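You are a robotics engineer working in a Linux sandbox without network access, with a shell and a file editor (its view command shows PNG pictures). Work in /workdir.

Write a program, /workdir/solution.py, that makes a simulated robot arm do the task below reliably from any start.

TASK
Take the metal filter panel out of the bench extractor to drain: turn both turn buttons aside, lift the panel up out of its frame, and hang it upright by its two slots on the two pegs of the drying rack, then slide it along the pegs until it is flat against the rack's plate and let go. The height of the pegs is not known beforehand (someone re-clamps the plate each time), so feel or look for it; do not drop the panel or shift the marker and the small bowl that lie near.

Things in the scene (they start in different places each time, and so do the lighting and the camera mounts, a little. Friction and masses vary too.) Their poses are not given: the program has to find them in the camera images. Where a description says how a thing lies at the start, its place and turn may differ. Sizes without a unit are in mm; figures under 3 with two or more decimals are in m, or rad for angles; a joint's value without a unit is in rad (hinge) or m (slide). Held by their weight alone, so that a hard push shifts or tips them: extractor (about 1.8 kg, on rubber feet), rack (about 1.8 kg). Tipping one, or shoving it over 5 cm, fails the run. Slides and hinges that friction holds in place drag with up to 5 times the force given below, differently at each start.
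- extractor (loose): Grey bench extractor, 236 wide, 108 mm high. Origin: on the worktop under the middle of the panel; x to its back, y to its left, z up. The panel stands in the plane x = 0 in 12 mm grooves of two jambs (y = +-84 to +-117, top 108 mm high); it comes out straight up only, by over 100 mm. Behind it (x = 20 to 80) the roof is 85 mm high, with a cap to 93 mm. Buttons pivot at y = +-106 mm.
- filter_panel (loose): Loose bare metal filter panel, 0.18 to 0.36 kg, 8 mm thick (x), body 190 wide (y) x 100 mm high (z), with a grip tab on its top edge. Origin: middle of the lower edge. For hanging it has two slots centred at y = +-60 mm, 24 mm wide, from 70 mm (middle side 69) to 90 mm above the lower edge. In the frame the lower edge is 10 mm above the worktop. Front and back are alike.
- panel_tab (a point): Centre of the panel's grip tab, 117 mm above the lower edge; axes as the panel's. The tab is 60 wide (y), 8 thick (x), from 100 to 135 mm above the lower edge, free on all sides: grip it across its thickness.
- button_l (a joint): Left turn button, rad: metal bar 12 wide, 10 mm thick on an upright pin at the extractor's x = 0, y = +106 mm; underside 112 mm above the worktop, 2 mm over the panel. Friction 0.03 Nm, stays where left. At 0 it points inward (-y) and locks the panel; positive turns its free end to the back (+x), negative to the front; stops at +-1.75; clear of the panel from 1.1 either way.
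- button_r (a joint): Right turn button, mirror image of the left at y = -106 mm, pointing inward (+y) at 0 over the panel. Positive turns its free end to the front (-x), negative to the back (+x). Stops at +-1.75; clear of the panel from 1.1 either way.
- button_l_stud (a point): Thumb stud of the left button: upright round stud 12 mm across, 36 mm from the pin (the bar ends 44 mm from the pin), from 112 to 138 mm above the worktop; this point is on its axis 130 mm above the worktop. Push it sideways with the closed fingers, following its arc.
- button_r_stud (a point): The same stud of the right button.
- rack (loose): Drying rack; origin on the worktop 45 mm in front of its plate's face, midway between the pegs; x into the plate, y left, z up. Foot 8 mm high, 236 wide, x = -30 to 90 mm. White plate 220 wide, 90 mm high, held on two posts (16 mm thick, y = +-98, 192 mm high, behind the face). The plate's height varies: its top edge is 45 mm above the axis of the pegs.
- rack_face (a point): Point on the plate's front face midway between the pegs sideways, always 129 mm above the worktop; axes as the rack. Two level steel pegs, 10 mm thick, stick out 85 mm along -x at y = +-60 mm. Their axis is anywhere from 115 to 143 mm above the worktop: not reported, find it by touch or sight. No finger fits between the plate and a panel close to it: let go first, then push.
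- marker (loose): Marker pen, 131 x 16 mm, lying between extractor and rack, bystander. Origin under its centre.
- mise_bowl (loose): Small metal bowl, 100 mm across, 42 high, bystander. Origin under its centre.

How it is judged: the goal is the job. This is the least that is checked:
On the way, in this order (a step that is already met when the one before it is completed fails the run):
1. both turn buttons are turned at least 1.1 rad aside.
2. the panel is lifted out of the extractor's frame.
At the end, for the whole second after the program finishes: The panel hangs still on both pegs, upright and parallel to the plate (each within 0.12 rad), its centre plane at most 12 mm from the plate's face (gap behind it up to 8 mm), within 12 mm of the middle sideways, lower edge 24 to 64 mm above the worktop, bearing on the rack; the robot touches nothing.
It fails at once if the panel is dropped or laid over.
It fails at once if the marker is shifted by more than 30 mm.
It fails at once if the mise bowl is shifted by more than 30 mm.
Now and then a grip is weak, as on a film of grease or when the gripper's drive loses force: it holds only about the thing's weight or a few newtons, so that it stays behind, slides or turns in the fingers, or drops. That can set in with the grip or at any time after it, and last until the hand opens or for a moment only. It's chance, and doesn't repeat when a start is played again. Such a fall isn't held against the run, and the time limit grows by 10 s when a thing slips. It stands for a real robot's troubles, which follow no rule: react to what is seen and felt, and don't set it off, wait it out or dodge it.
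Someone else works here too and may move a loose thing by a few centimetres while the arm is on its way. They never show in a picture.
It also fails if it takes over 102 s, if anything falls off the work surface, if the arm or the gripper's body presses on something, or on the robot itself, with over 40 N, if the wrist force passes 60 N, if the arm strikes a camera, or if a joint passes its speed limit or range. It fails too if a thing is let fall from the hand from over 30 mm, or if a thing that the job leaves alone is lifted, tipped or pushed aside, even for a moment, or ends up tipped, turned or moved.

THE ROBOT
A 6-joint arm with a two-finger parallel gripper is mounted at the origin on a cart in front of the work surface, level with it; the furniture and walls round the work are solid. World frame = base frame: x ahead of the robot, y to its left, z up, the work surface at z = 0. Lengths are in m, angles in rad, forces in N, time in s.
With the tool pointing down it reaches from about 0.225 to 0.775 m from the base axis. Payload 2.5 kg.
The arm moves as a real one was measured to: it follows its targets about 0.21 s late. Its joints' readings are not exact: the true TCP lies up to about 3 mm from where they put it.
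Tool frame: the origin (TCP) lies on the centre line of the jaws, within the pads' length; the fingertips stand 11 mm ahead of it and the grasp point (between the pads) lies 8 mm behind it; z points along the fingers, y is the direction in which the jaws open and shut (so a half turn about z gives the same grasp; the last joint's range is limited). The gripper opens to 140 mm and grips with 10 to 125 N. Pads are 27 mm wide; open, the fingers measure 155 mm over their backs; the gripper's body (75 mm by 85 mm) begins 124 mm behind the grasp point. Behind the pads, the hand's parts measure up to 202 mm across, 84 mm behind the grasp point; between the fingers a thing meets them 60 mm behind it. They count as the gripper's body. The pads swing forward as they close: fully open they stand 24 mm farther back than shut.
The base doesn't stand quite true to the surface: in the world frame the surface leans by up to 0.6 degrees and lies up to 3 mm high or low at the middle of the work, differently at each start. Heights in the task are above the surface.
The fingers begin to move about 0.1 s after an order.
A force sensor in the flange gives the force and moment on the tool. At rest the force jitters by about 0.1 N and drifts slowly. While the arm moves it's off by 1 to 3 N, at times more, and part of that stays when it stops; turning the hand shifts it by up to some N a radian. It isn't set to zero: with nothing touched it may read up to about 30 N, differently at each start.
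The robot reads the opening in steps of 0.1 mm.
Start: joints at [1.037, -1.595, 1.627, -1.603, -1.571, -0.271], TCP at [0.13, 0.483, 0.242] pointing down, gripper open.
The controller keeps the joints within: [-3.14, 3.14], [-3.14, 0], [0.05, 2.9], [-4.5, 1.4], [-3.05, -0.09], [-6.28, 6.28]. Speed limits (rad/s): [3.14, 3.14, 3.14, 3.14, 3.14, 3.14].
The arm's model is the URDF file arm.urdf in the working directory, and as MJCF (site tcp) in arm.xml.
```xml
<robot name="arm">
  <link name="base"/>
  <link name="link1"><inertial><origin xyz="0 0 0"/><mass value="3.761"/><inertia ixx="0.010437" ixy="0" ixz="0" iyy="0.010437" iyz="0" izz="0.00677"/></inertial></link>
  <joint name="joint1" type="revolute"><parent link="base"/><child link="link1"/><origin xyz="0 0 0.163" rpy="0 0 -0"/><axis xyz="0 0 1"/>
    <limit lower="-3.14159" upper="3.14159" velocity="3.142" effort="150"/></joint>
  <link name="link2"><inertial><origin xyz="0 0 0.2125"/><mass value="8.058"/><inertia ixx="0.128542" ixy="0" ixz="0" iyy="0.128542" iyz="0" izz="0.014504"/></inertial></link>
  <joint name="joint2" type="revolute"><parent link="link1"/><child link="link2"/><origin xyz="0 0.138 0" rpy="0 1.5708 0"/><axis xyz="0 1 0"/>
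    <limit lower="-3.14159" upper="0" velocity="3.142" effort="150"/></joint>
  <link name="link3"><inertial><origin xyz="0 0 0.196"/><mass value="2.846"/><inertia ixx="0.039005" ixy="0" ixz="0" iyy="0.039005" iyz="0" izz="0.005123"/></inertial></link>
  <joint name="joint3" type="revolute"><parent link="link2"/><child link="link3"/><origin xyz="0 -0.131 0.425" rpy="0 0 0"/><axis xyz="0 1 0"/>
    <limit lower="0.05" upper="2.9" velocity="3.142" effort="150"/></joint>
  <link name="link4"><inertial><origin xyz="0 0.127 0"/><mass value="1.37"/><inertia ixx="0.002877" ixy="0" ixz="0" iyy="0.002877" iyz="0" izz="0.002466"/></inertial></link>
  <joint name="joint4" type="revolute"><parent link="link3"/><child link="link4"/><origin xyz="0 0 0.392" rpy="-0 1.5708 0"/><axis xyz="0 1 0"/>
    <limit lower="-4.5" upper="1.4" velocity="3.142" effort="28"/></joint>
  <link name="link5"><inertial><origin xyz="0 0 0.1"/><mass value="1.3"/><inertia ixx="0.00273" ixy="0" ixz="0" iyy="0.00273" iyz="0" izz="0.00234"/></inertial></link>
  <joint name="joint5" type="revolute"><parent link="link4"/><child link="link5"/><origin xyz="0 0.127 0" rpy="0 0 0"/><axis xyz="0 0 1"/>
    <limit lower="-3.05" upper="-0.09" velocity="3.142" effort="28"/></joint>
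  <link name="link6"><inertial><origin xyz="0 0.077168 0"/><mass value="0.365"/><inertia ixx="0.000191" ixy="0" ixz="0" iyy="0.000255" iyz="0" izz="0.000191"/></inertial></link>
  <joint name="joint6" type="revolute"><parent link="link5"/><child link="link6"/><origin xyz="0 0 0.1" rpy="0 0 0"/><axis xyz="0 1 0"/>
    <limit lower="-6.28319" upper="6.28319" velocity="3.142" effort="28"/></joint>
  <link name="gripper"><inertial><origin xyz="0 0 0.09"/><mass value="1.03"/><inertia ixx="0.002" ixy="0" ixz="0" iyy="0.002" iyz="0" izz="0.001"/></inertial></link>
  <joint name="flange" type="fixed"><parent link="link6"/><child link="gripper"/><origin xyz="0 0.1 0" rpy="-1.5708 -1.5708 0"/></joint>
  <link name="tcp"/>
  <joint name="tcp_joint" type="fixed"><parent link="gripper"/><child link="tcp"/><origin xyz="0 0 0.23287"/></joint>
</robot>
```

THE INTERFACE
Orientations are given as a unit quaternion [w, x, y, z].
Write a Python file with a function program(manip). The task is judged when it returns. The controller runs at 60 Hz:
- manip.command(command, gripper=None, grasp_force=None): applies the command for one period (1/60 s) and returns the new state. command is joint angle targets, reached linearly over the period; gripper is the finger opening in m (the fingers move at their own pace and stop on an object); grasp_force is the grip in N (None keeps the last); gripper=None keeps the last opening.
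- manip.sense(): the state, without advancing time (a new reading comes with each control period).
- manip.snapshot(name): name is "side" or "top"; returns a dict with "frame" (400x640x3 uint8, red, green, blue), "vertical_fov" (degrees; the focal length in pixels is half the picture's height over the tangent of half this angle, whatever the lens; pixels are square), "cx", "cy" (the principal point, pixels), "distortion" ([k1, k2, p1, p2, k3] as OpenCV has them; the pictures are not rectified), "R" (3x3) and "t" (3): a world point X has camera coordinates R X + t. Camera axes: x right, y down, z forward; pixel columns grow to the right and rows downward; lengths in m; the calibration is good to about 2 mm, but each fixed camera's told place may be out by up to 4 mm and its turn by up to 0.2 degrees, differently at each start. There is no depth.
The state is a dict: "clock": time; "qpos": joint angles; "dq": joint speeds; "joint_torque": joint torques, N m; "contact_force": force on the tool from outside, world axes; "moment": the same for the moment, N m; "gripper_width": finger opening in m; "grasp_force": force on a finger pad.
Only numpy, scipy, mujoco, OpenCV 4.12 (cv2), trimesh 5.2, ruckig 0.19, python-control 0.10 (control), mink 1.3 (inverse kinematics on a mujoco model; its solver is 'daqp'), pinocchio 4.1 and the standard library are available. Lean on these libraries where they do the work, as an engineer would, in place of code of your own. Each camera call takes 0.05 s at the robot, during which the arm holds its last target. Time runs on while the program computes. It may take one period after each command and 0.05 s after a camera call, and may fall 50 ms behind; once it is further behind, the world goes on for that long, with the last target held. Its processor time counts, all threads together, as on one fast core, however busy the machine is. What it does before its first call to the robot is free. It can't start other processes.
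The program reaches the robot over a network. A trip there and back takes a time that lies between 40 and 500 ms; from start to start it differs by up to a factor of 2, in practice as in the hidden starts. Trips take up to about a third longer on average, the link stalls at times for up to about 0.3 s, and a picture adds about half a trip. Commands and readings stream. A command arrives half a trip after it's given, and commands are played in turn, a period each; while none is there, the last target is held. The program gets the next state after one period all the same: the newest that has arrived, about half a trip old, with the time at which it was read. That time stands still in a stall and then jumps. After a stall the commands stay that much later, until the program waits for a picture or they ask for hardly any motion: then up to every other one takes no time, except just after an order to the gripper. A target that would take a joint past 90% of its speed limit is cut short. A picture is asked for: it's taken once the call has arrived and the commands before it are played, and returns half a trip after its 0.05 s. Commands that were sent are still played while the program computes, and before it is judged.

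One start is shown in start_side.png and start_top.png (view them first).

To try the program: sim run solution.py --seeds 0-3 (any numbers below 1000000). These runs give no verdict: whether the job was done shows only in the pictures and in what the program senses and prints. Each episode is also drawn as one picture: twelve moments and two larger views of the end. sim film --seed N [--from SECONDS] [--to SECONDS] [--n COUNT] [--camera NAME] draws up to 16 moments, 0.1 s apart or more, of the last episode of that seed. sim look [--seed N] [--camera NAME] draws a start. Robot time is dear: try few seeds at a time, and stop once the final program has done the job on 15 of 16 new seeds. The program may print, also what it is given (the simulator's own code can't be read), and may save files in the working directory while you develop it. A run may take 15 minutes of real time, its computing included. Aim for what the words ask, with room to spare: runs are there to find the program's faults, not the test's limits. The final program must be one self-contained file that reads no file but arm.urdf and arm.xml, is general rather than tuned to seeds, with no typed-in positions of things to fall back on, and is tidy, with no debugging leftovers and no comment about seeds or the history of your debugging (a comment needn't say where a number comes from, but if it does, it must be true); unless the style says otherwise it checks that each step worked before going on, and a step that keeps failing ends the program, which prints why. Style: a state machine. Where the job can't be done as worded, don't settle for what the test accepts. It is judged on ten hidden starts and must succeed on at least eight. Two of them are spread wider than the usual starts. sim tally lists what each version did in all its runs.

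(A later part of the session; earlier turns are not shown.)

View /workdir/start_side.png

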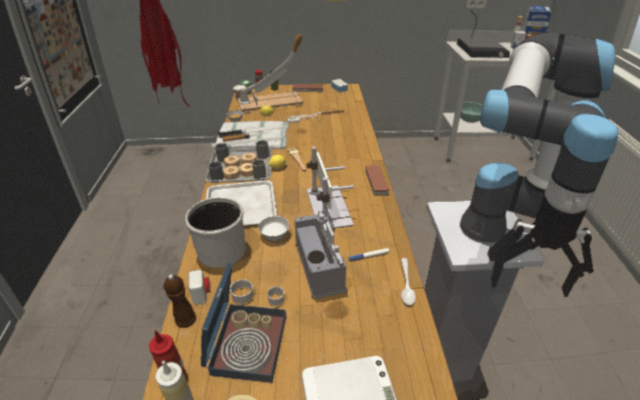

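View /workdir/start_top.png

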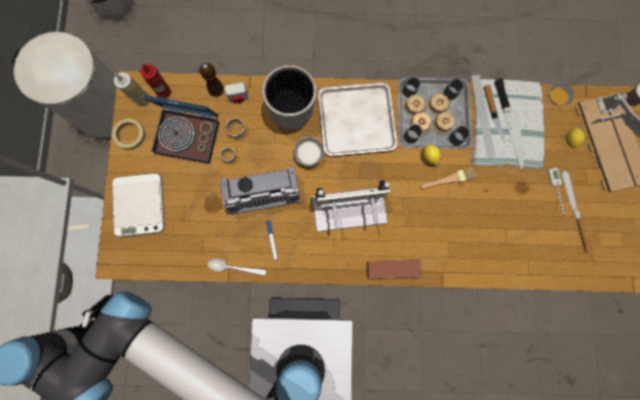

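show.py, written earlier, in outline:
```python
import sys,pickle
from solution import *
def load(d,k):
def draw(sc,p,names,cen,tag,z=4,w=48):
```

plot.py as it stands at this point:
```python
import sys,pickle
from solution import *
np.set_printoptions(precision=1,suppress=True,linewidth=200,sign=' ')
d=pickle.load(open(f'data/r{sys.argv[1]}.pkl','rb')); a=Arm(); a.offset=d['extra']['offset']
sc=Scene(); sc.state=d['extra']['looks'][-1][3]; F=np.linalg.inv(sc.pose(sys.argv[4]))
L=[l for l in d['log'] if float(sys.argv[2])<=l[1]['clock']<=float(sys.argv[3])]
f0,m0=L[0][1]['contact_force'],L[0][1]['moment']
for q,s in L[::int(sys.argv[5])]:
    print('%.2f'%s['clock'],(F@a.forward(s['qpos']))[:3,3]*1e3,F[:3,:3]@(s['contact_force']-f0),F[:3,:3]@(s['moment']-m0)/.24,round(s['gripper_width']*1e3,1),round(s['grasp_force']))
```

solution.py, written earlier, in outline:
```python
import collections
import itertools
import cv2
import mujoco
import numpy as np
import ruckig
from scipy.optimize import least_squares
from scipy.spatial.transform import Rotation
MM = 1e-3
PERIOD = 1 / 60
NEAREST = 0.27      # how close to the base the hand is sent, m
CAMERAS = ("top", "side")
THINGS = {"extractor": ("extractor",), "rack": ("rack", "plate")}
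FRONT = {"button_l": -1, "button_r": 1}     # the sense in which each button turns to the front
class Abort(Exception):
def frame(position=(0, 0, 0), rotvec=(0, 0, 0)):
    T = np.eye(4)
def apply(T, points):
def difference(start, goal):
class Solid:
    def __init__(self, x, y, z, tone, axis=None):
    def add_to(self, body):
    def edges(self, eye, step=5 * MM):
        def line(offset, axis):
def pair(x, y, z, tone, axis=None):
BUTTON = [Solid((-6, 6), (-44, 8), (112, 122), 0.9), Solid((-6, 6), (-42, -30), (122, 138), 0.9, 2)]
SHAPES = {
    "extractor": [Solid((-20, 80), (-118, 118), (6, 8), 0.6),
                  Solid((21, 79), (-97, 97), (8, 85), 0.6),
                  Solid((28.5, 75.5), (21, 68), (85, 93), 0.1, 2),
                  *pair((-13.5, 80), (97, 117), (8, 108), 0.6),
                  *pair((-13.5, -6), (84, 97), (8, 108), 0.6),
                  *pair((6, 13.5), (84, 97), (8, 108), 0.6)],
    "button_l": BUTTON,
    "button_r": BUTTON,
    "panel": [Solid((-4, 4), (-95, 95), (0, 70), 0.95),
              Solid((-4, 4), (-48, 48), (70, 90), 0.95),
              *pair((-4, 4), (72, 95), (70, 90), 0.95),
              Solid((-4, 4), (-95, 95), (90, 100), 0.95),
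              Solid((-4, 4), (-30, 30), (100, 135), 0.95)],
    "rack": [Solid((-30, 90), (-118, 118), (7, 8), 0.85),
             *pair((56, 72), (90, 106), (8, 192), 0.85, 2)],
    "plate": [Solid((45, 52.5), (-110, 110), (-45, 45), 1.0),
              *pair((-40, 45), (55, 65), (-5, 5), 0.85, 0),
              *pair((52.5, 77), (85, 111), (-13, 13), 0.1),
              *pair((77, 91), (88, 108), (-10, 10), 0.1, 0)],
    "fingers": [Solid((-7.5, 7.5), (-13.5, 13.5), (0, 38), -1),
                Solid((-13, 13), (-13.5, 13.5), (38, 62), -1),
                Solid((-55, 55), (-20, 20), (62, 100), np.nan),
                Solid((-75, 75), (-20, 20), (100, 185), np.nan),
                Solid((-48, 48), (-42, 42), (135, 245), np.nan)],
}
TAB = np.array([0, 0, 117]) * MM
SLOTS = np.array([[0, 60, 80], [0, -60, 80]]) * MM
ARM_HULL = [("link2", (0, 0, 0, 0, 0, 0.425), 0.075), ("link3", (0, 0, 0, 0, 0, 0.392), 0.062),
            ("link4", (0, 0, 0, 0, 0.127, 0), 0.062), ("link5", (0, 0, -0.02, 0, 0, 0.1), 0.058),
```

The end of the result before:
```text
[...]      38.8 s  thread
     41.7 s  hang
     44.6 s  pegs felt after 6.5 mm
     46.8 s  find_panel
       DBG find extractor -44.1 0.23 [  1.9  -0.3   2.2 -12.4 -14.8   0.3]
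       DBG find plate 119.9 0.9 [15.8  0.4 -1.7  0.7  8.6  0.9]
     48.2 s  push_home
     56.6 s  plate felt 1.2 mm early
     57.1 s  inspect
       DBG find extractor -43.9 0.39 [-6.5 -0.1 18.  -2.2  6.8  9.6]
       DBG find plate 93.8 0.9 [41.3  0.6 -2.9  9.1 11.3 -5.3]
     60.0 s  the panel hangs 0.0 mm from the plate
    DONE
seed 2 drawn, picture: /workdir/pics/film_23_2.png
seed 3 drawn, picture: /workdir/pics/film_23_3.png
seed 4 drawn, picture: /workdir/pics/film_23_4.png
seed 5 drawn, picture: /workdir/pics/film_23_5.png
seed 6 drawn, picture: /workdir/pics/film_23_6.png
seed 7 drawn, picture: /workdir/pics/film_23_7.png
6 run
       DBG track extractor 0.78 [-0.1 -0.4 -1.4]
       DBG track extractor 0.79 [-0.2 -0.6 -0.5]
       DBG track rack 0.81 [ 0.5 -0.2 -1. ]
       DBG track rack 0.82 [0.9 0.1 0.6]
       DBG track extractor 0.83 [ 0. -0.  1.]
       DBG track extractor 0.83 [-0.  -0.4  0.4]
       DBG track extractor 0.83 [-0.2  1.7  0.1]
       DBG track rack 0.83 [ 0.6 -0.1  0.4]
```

```bash
cd /workdir; cat > peaks.py <<'E'
import sys,pickle,numpy as np
for s in sys.argv[1:]:
    d=pickle.load(open(f'data/r{s}.pkl','rb')); M=[m for m in d['marks'] if ' ' not in m[1]]+[(len(d['log']),'')]
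    F=np.array([[-l[1]['moment'][1]/.244,l[1]['moment'][0]/.244,l[1]['contact_force'][2]] for l in d['log']])
    print(s,' '.join('%s %.0f/%.0f'%(n[:6],np.linalg.norm((F[a:b]-F[a])[:,:2],axis=1).max(),np.abs((F[a:b]-F[a])[:,2]).max()) for (a,n),(b,_) in zip(M,M[1:]) if b>a))
E
python3 peaks.py 0 1 2 3 4 5 6 7
cat > t3.py <<'E'
from show import *
import solution
np.set_printoptions(precision=1,suppress=True)
SHAPES['fingers'][:2]=[*[Solid(s*np.array((4,11.5)),(-13.5,13.5),(0,38),-1) for s in(1,-1)],*[Solid(s*np.array((4,17)),(-13.5,13.5),(38,62),-1) for s in(1,-1)]]
ims=[]
for s in range(8):
    d=pickle.load(open(f'data/r{s}.pkl','rb'))
    for k,l in enumerate(d['extra']['looks']):
        if l[2] not in('lift','offer'): continue
        sc,ps,tag=load(d,k); sc.state['panel'][:]=0
        pl=[Picture('side',d['shots'][l[0]][1],True)]
        a=sc.refine(['fingers'],['fingers'],pl); f=sc.state['fingers']*1e3
        b=sc.refine(['panel'],['panel'],ps,[.002,.001,.01,.05,.01,.01])
        print(s,tag,round(a,2),f,round(b,2),sc.state['panel']*1e3)
        if tag=='offer': ims.append(draw(sc,ps[0],['panel'],'panel',str(s)))
grid(ims)
E
python3 t3.py
```

View /workdir/a.png

```text
0 survey 0/0 calibr 10/18 turn_b 11/6 check_ 2/3 turn_b 9/3 check_ 9/4 grip 1/10 lift 1/7 carry 1/4 offer 0/3 offer 0/1 thread 0/1 hang 3/9 find_p 1/3 push_h 9/4 inspec 2/3
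1 survey 0/0 calibr 9/16 turn_b 6/5 check_ 1/3 grip 5/11 lift 1/8 carry 1/3 offer 0/3 thread 0/1 hang 4/10 find_p 1/3 push_h 8/3 inspec 1/3
2 survey 0/0 calibr 10/17 turn_b 6/3 check_ 1/2 grip 3/10 lift 1/9 carry 1/4 offer 0/3 offer 0/1 offer 0/1 thread 0/2 hang 2/7 find_p 1/3 push_h 7/3 inspec 1/3
3 survey 0/0 calibr 9/15 turn_b 12/6 check_ 0/4 grip 2/11 lift 1/9 carry 1/3 offer 0/2 thread 0/1 hang 4/9 find_p 1/3 push_h 10/5 inspec 0/3
4 survey 0/0 calibr 8/14 turn_b 5/3 check_ 1/2 grip 2/5 lift 1/9 carry 1/4 offer 0/2 thread 0/1 hang 3/10 find_p 1/2 push_h 7/4 inspec 1/3
5 survey 0/0 calibr 10/17 turn_b 8/3 check_ 1/2 grip 2/7 lift 1/9 carry 1/3 offer 0/2 thread 0/1 hang 4/12 find_p 1/2 push_h 8/3 inspec 1/3
6 survey 0/0 calibr 10/18 turn_b 12/4 check_ 1/2 grip 3/11 lift 1/9 carry 1/3 offer 0/4 thread 0/1 hang 6/15 find_p 1/3 push_h 9/3 inspec 1/3
7 survey 0/0 calibr 19/33 turn_b 6/3 check_ 1/3 grip 3/11 lift 1/7 carry 1/5 offer 0/3 thread 0/1 hang 6/21 find_p 1/3 push_h 6/3 inspec 0/4
0 lift 0.95 [ 0.6 -0.  -0. ] 0.94 [-0.7 -0.1  1.7  4.4 -0.4 -0. ]
0 offer 0.95 [-2.6 -2.3  0. ] 0.92 [ 2.1 -0.2  2.5 -4.1  1.6  0.7]
0 offer 0.95 [-2.6 -4.   0. ] 0.96 [  1.8  -0.1   1.2 -11.2   1.3  -0.5]
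1 lift 0.95 [-0.8 -1.7  0. ] 0.82 [ 1.5 -0.2 -1.8  5.2  6.2 -6.2]
1 offer 0.97 [ 3.4  3.7 -0. ] 0.96 [ 0.5 -0.1  3.7 -8.2  5.7 -0.4]
2 lift 1.0 [ 0.4 -0.2 -0. ] 1.0 [-0.3 -0.   1.1 -2.3 -3.4 -1.7]
2 offer 1.0 [-0.2 -2.1  0. ] 1.0 [  0.3  -0.    1.8 -19.1 -15.4  18.4]
2 offer 1.0 [-0.2 -1.6  0. ] 0.86 [  0.1  -0.1   3.8 -23.4 -13.6  14.9]
2 offer 0.95 [-0.2 -0.7  0. ] 0.88 [ -1.   -0.1   3.3 -23.4  -3.8  -1.2]
3 lift 0.96 [ 0.9  0.1 -0. ] 0.96 [ 0.5 -0.   1.7  2.4  0.4 -0.3]
3 offer 0.97 [ 1.3  4.4 -0. ] 0.77 [ 0.7 -0.1  1.4 -1.3  1.3  4.1]
4 lift 1.0 [-0.1 -0.3  0. ] 1.0 [-0.5 -0.   0.3 -2.8 -1.6 -0.5]
4 offer 1.0 [-1.2 -1.7  0. ] 1.0 [  0.2  -0.    0.8 -15.9 -12.3  15.6]
5 lift 1.0 [ 0.6 -0.5 -0. ] 1.0 [ 0.3 -0.   1.1 -3.1  1.3  1.5]
5 offer 1.0 [ 2.2  3.5 -0. ] 1.0 [  0.1  -0.    0.9 -11.5   2.8   1.4]
6 lift 0.84 [ 1.2  1.9 -0. ] 1.0 [ 0.5 -0.1  4.   0.7 -0.5  0.1]
6 offer 1.0 [-0.6 -3.4  0. ] 1.0 [  0.1  -0.    1.6 -11.5   0.6  -3.3]
7 lift 0.98 [ 0.2 -2.   0. ] 1.0 [ 0.2 -0.  -0.5 -3.   1.2  2.4]
7 offer 0.82 [ 0.2  4.1 -0. ] 0.91 [ 2.4 -0.4  1.5  3.5  4.2  1. ]
```

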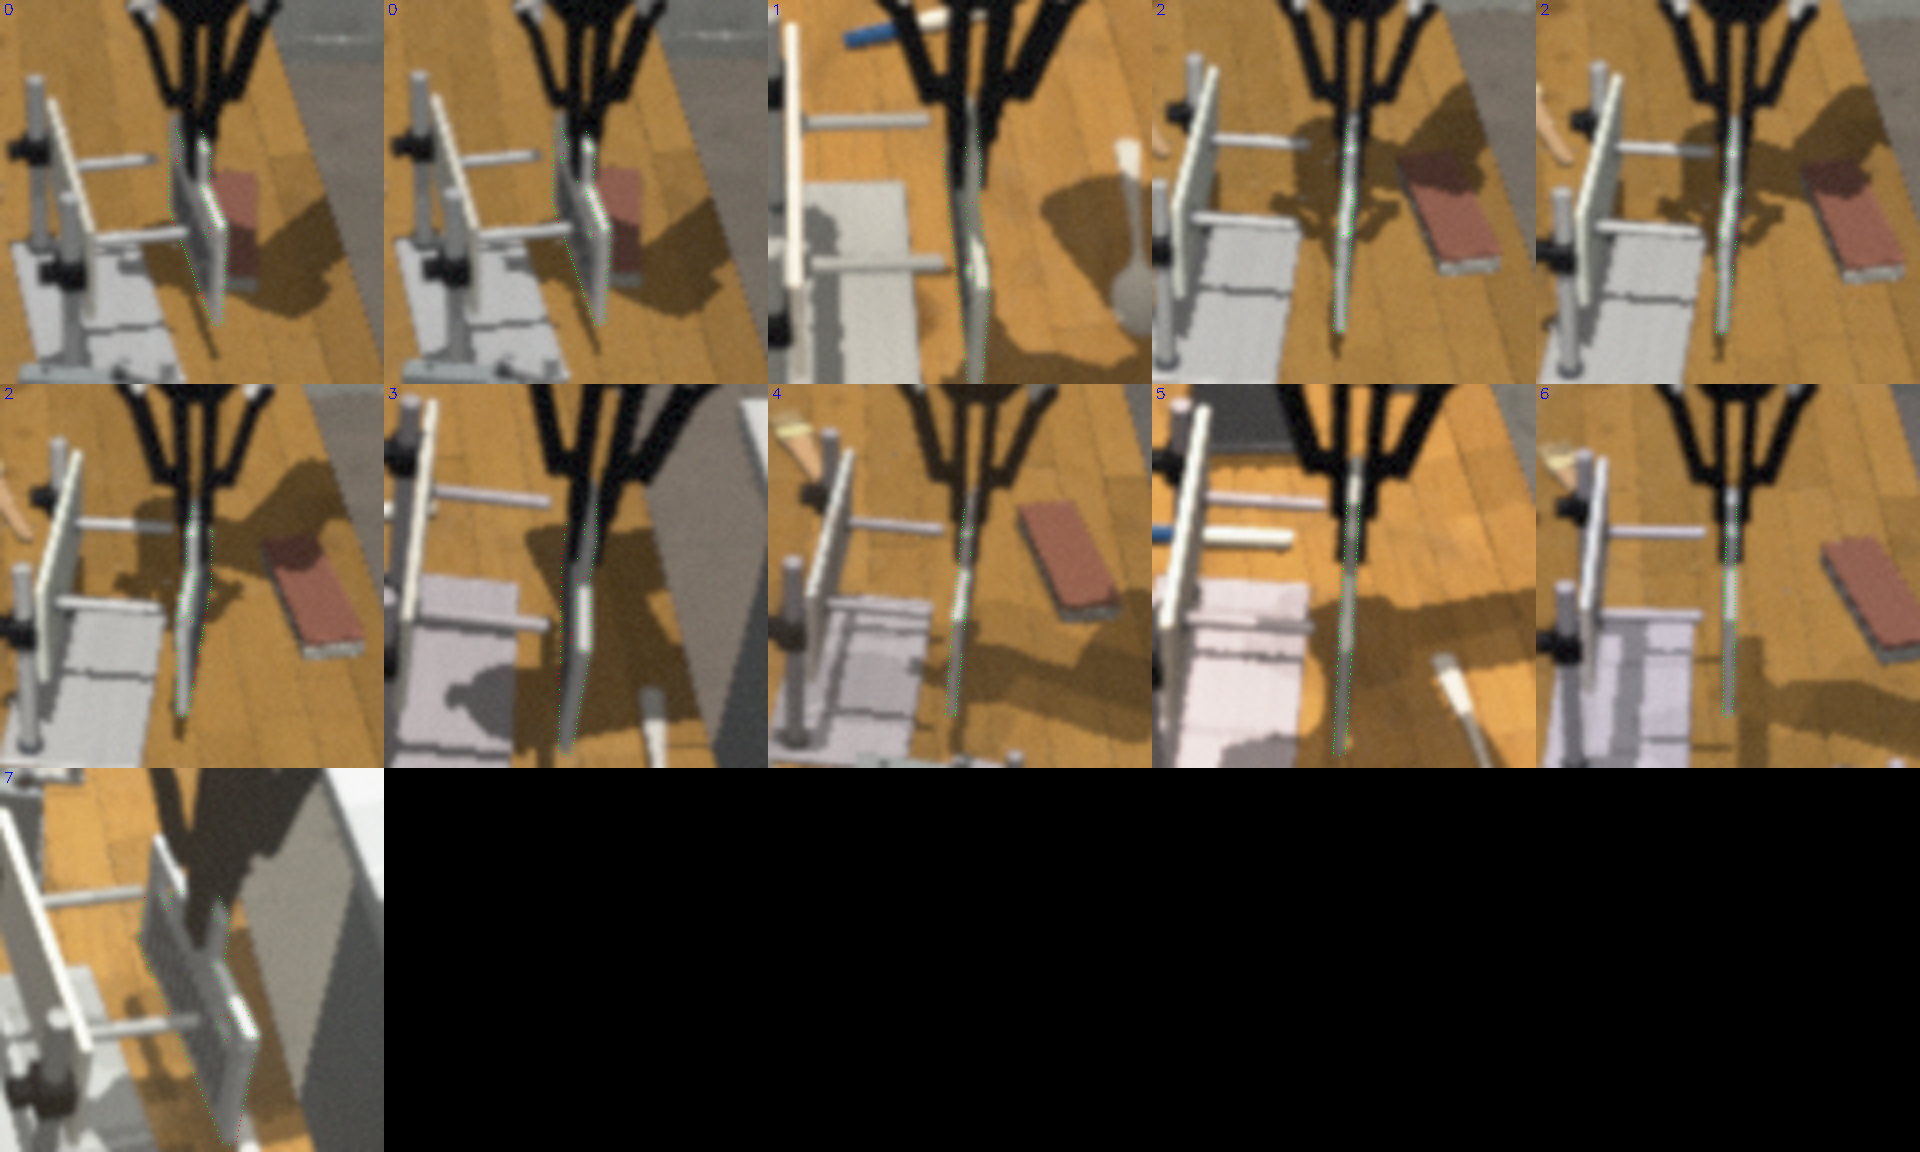

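```bash
cd /workdir; python3 plot.py 3 15 25.8 extractor 9 | awk -F'[][]' '{print $1,$2,"|",$4,"|",$6}' ; echo; python3 plot.py 6 13 24 extractor 9| awk -F'[][]' '{split($6,a," "); if (a[1]*a[1]+a[2]*a[2]>9) print $1,$2,"|",$4,"|",$6}'; echo;  python3 plot.py 6 29.8 33.5 extractor 8
```

```text
15.00   50.  -20.2 166.6 |  0.  0.  0. |  0.  0.  0.
15.15    46.9    3.2  166.4 |  1.1  1.4  2.8 |  0.2  0.1  0. 
15.30    42.4   36.1  165.9 | -1.4 -0.5  0.5 |  0.7  0.1  0.1
15.45    38.1   65.6  165.4 | -2.4  2.6  1.6 |  1.2  0.2  0. 
15.60    35.6   81.   165.2 | -1.   2.5 -0.3 |  1.   0.2  0.1
15.75    34.7   85.8  165.  | -0.6  1.2  0.7 |  0.8  0.2  0.1
15.90    34.5   87.1  164.9 | -1.4  1.1  0.7 |  0.6  0.1  0.1
16.28    34.4   87.5  164.9 | -0.9  0.8  1.  |  0.6  0.1  0.1
16.43    34.4   87.5  164.9 | -1.3  1.1  1.1 |  0.6  0.1  0.1
16.58    34.5   87.5  163.8 | -1.5  1.4  1.1 |  0.6  0.1  0.1
16.73    34.5   87.5  157.4 | -1.  1.  1. |  0.6  0.2  0.1
16.88    34.5   87.5  147.7 | -1.   2.6 -0.1 |  0.7  0.1  0.1
17.03    34.4   87.5  136.  | -1.   1.8  1.6 |  0.7  0.2  0.1
17.18    34.4   87.5  129.6 | -0.6  2.2  0.3 |  0.7  0.1  0.1
17.32    34.1   87.   127.6 | -0.7  1.2  0.7 |  0.8  0.1  0.1
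17.48    32.2   84.2  127.1 | -0.2  1.8 -0.2 |  0.7  0.1  0. 
17.62    28.9   80.3  127.  | -1.4  1.6  0.4 |  0.7  0.1  0.1
17.77    24.4   76.2  126.9 |  1.1  2.6  0.5 |  0.6  0.1  0. 
17.93    18.9   72.7  126.9 |  0.3  2.   0.4 |  0.6  0.1  0. 
18.08    13.3   70.2  127.  |  2.2  1.6  0.1 |  0.4 -3.1  0.1
18.23     7.2   68.5  127.  |  4.  -1.2 -0.3 | -2.3 -3.   0.1
18.38     0.9   67.8  127.  |  2.2 -2.5  0.  | -4.  -2.3  0.1
18.53   -5.4  68.2 127.  |  3.4 -2.5 -0.2 | -4.4 -1.3  0.1
18.68  -11.6  69.8 127.  |  1.1 -2.8 -1.  | -4.6 -0.4  0.2
18.83  -17.3  72.4 127.  |  1.3 -4.2  0.4 | -4.1  0.   0.2
18.98  -22.5  75.9 127.  |  1.  -2.4  0.8 | -3.  -0.4  0.1
19.12  -26.9  80.  127.  |  2.4 -3.1 -0.9 | -2.1 -1.4  0.1
19.27  -30.5  84.8 127.  |  3.  -3.1  0.2 | -1.6 -3.1 -0. 
19.43  -32.8  88.4 127.1 |  3.1 -3.1  0.6 | -1.7 -3.1  0. 
19.58  -33.5  89.2 127.1 |  3.3 -2.8  0.6 | -1.5 -2.6  0. 
19.73  -33.8  88.  126.9 |  1.3 -1.3  1.1 |  0.5  0.1  0.1
19.88  -33.9  86.8 127.1 |  1.3 -0.8  0.5 |  0.5 -0.   0.1
20.03  -33.9  86.5 132.8 |  0.  -0.8 -0.1 |  0.5  0.1  0. 
20.18  -33.5  86.2 148.4 |  1.1 -2.3 -0.4 |  0.5 -0.   0.1
20.32  -33.2  86.1 160.9 |  0.5 -0.6  0.7 |  0.5  0.1  0.1
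20.48  -32.8  84.9 165.8 |  0.6 -0.5  0.7 |  0.9  0.2  0.1
20.63  -28.2  73.4 167.  |  0.7  1.1 -0.4 |  1.3  0.4  0.1
20.78  -15.5  42.5 167.1 | -0.6 -0.8  0.5 |  1.   0.2  0.1
20.93    2.   -0.7 166.8 |  3.   0.4  3.  |  0.6  0.   0.1
21.08   18.9 -44.  166.1 | -0.2 -0.7  1.  | -0.  -0.2  0.1
21.23   29.3 -72.4 165.3 |  1.9  0.5  0.4 | -0.2 -0.2  0. 
21.38   33.  -83.1 165.  |  0.7  0.1  0.5 |  0.3 -0.1  0. 
21.53   34.  -85.9 164.9 |  0.6  0.6  0.5 |  0.5  0.   0. 
21.68   34.3 -86.6 164.9 |  0.9  0.6  0.8 |  0.6  0.   0. 
22.06   34.4 -86.8 164.9 |  0.8  0.6  0.6 |  0.6  0.   0. 
22.22   34.4 -86.9 164.9 |  0.7  0.6  0.8 |  0.6  0.1  0.1
22.37   34.5 -86.9 162.7 |  0.6  1.2  1.5 |  0.6  0.   0.1
22.51   34.5 -86.9 155.3 |  0.2  0.6  1.9 |  0.6 -0.   0.1
22.67   34.5 -86.9 143.9 |  1.   0.2  2.  |  0.6 -0.   0. 
22.82   34.4 -86.8 133.7 |  0.9 -0.   0.9 |  0.6  0.   0.1
22.97   34.4 -86.8 128.8 |  1.6  0.2  1.2 |  0.6 -0.   0. 
23.12   33.7 -85.7 127.4 |  1.3  0.5  0.4 |  0.5 -0.1 -0. 
23.27   31.4 -82.5 127.  |  1.2  0.4  0.6 |  0.6 -0.  -0. 
23.41   28.  -78.7 127.  |  1.6  0.   0.3 |  0.6  0.   0.1
23.57   23.  -74.6 126.9 |  1.8  1.5 -0.1 |  0.6  0.   0. 
23.72   17.6 -71.4 126.9 |  0.5  1.4  0.3 |  0.7  0.   0. 
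23.87   11.8 -69.1 126.9 |  1.2  2.8  1.  |  0.6  0.1  0. 
24.01    6.2 -67.9 127.  |  4.4  1.8 -0.7 |  0.5 -5.2  0.2
24.17   -0.2 -67.4 127.  |  3.5  2.3 -0.6 |  2.8 -4.9  0.1
24.32   -6.5 -67.9 126.9 |  3.1  4.9 -0.4 |  5.5 -3.8  0.1
24.46  -12.3 -69.3 126.8 |  0.1  6.8  2.1 |  8.3 -2.   0. 
24.62  -18.4 -71.9 126.8 | -1.6  9.5  3.7 | 11.4  1.4 -0. 
24.77  -23.8 -75.4 126.7 | -3.4  8.5  3.2 | 11.8  3.8 -0.1
24.92  -28.4 -79.9 126.6 | -5.3  8.8  3.4 | 11.4  6.  -0. 
25.07  -31.9 -84.7 126.6 | -5.9  7.7  2.7 |  9.5  6.1  0. 
25.21  -33.8 -87.5 126.7 | -6.2  6.5  0.7 |  8.4  5.6 -0. 
25.37  -34.1 -88.4 132.2 | -1.3  4.4 -3.5 |  5.9 -0.5  0.2
25.52  -33.7 -89.7 148.1 | -2.5  0.4  0.6 |  0.6  0.2  0.2
25.67  -33.5 -89.9 160.7 | -2.1 -0.1  1.2 |  0.6  0.2  0.1

15.64    20.5   73.4  127.2 |  4.3  4.3  0.3 |  2.  -4.4  0.2
15.79    15.3   70.3  127.2 |  6.5 -0.3  1.5 | -1.3 -5.6  0. 
15.94     9.3   68.2  127.2 |  5.6 -1.8  1.1 | -4.  -5.5 -0.2
16.08     3.4   67.1  127.2 |  7.  -2.7  2.5 | -6.4 -4.7 -0.4
16.23   -2.9  66.9 127.2 |  7.3 -5.5  3.4 | -8.2 -3.3 -0.5
16.38   -9.2  67.9 127.2 |  6.9 -6.1  3.5 | -8.7 -1.7 -0.7
16.53  -15.2  70.1 127.2 |  6.1 -6.8  4.7 | -8.2 -0.6 -1. 
16.69  -21.1  73.4 127.2 |  8.3 -6.4  2.9 | -6.7 -0.6 -1.1
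16.83  -25.7  77.2 127.2 |  8.2 -4.8  3.3 | -5.3 -1.8 -1.3
16.98  -29.7  81.9 127.3 |  9.4 -6.3  2.1 | -4.2 -4.2 -1.5
17.05  -31.2  84.  127.3 | 10.3 -7.   1.5 | -3.9 -5.6 -1.5
17.28  -33.9  88.4 127.3 | 10.4 -7.   1.5 | -4.4 -6.1 -1.6
17.43  -34.3  88.9 127.3 | 11.3 -6.4  1.5 | -4.4 -6.  -1.6
22.01    2.3 -68.3 127.2 |  4.7  3.4 -0.4 |  1.1 -5.4  0.3
22.17   -4.4 -68.4 127.2 |  3.3  2.8 -1.  |  2.7 -4.7  0.5
22.31  -10.2 -69.5 127.2 |  0.1  4.3 -0.5 |  4.1 -3.9  0.7
22.46  -16.3 -71.5 127.2 | -0.3  6.5 -0.7 |  6.  -2.4  0.9
22.61  -21.8 -74.5 127.2 | -1.8  6.3  1.4 |  8.1  0.1  0.9
22.77  -27.2 -78.6 127.1 | -5.7  6.5  2.8 |  9.9  3.8  1. 
22.91  -31.2 -82.9 127.1 | -6.8  6.5  3.5 |  9.4  5.5  0.9
23.07  -34.1 -87.3 127.1 | -9.2  3.9  4.4 |  8.7  7.4  1. 
23.22  -35.1 -88.8 127.1 | -8.2  3.   5.  |  7.9  6.9  0.9

29.80 [  0.   -0.4 127.4] [ 0.  0.  0.] [ 0.  0.  0.] 30.0 0
29.93 [  0.   -0.4 117.8] [-0.7  1.6  0.2] [ 0.   0.1  0. ] 30.0 0
30.06 [ -0.1  -0.4 110.9] [-0.1  0.9 -0.2] [-0.   0.   0.1] 30.0 0
30.19 [ -0.1  -0.4 108.3] [-0.3  1.3  0.1] [-0.  -0.   0.1] 30.0 0
30.32 [ -0.1  -0.4 107.4] [-0.   0.5  0.5] [-0.  0.  0.] 30.0 0
30.47 [ -0.1  -0.4 107.2] [-0.1  0.7  0.7] [-0.   0.   0.1] 30.0 0
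30.59 [ -0.1  -0.4 107.2] [-0.   0.8  0.4] [ 0. -0.  0.] 25.9 0
30.73 [  0.1  -0.3 107.4] [-1.   1.   4.1] [-0.2  1.4  0.1] 5.7 80
30.84 [  0.   -0.3 107.4] [-0.6  0.9  4.1] [-0.2  1.3  0.1] 5.7 80
31.00 [  0.1  -0.3 107.4] [-0.9  0.8  4.4] [-0.2  1.3  0.1] 5.7 80
31.13 [  0.1  -0.3 107.4] [-1.   0.6  4.4] [-0.3  1.4  0.1] 5.7 80
31.27 [  0.   -0.3 107.3] [-0.7  0.9  4.3] [-0.2  1.4  0.1] 5.7 80
31.39 [ -0.2  -0.4 107.5] [-0.2  0.8 -2.4] [-0.  -0.1 -0. ] 5.7 79
31.53 [ -0.3  -0.4 109. ] [-0.8  0.1 -2.5] [ 0.   0.1  0. ] 5.7 79
31.66 [ -0.2  -0.4 111.2] [-0.2  1.1 -2.8] [ 0.2  0.2  0.1] 5.7 79
31.78 [ -0.2  -0.4 113.3] [-0.7  0.4 -2.6] [ 0.1  0.2  0. ] 5.7 79
31.93 [ -0.3  -0.4 114.8] [-1.1  1.1 -3.4] [ 0.1  0.2 -0. ] 5.7 79
32.06 [ -0.4  -0.5 119. ] [ 0.5  1.7 -3.1] [ 0.1  0.1  0. ] 5.7 79
32.20 [ -0.2  -0.4 130.6] [-1.1  1.3 -2.7] [ 0.2  0.1  0.1] 5.7 79
32.33 [ -0.1  -0.4 145.1] [-0.4 -0.1 -1.1] [ 0.1  0.1  0. ] 5.7 79
32.46 [  0.   -0.4 159.2] [-0.4  2.1 -1.6] [ 0.1  0.   0.1] 5.7 79
32.59 [  0.1  -0.4 170.3] [-0.8  1.2 -2.3] [ 0.1  0.2  0. ] 5.7 79
32.73 [ -0.1  -0.4 174.9] [-0.1  1.1 -2.8] [ 0.1  0.1  0. ] 5.7 79
32.85 [ -0.2  -0.4 176.2] [ 0.1  1.7 -2.3] [ 0.1  0.1  0.1] 5.7 79
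33.28 [ -0.2  -0.4 176.9] [ 0.1  1.3 -2.7] [ 0.1  0.1  0.1] 5.7 79
33.42 [ -0.2  -0.4 176.9] [ 0.   1.1 -2.8] [ 0.2  0.   0.1] 5.7 79
```

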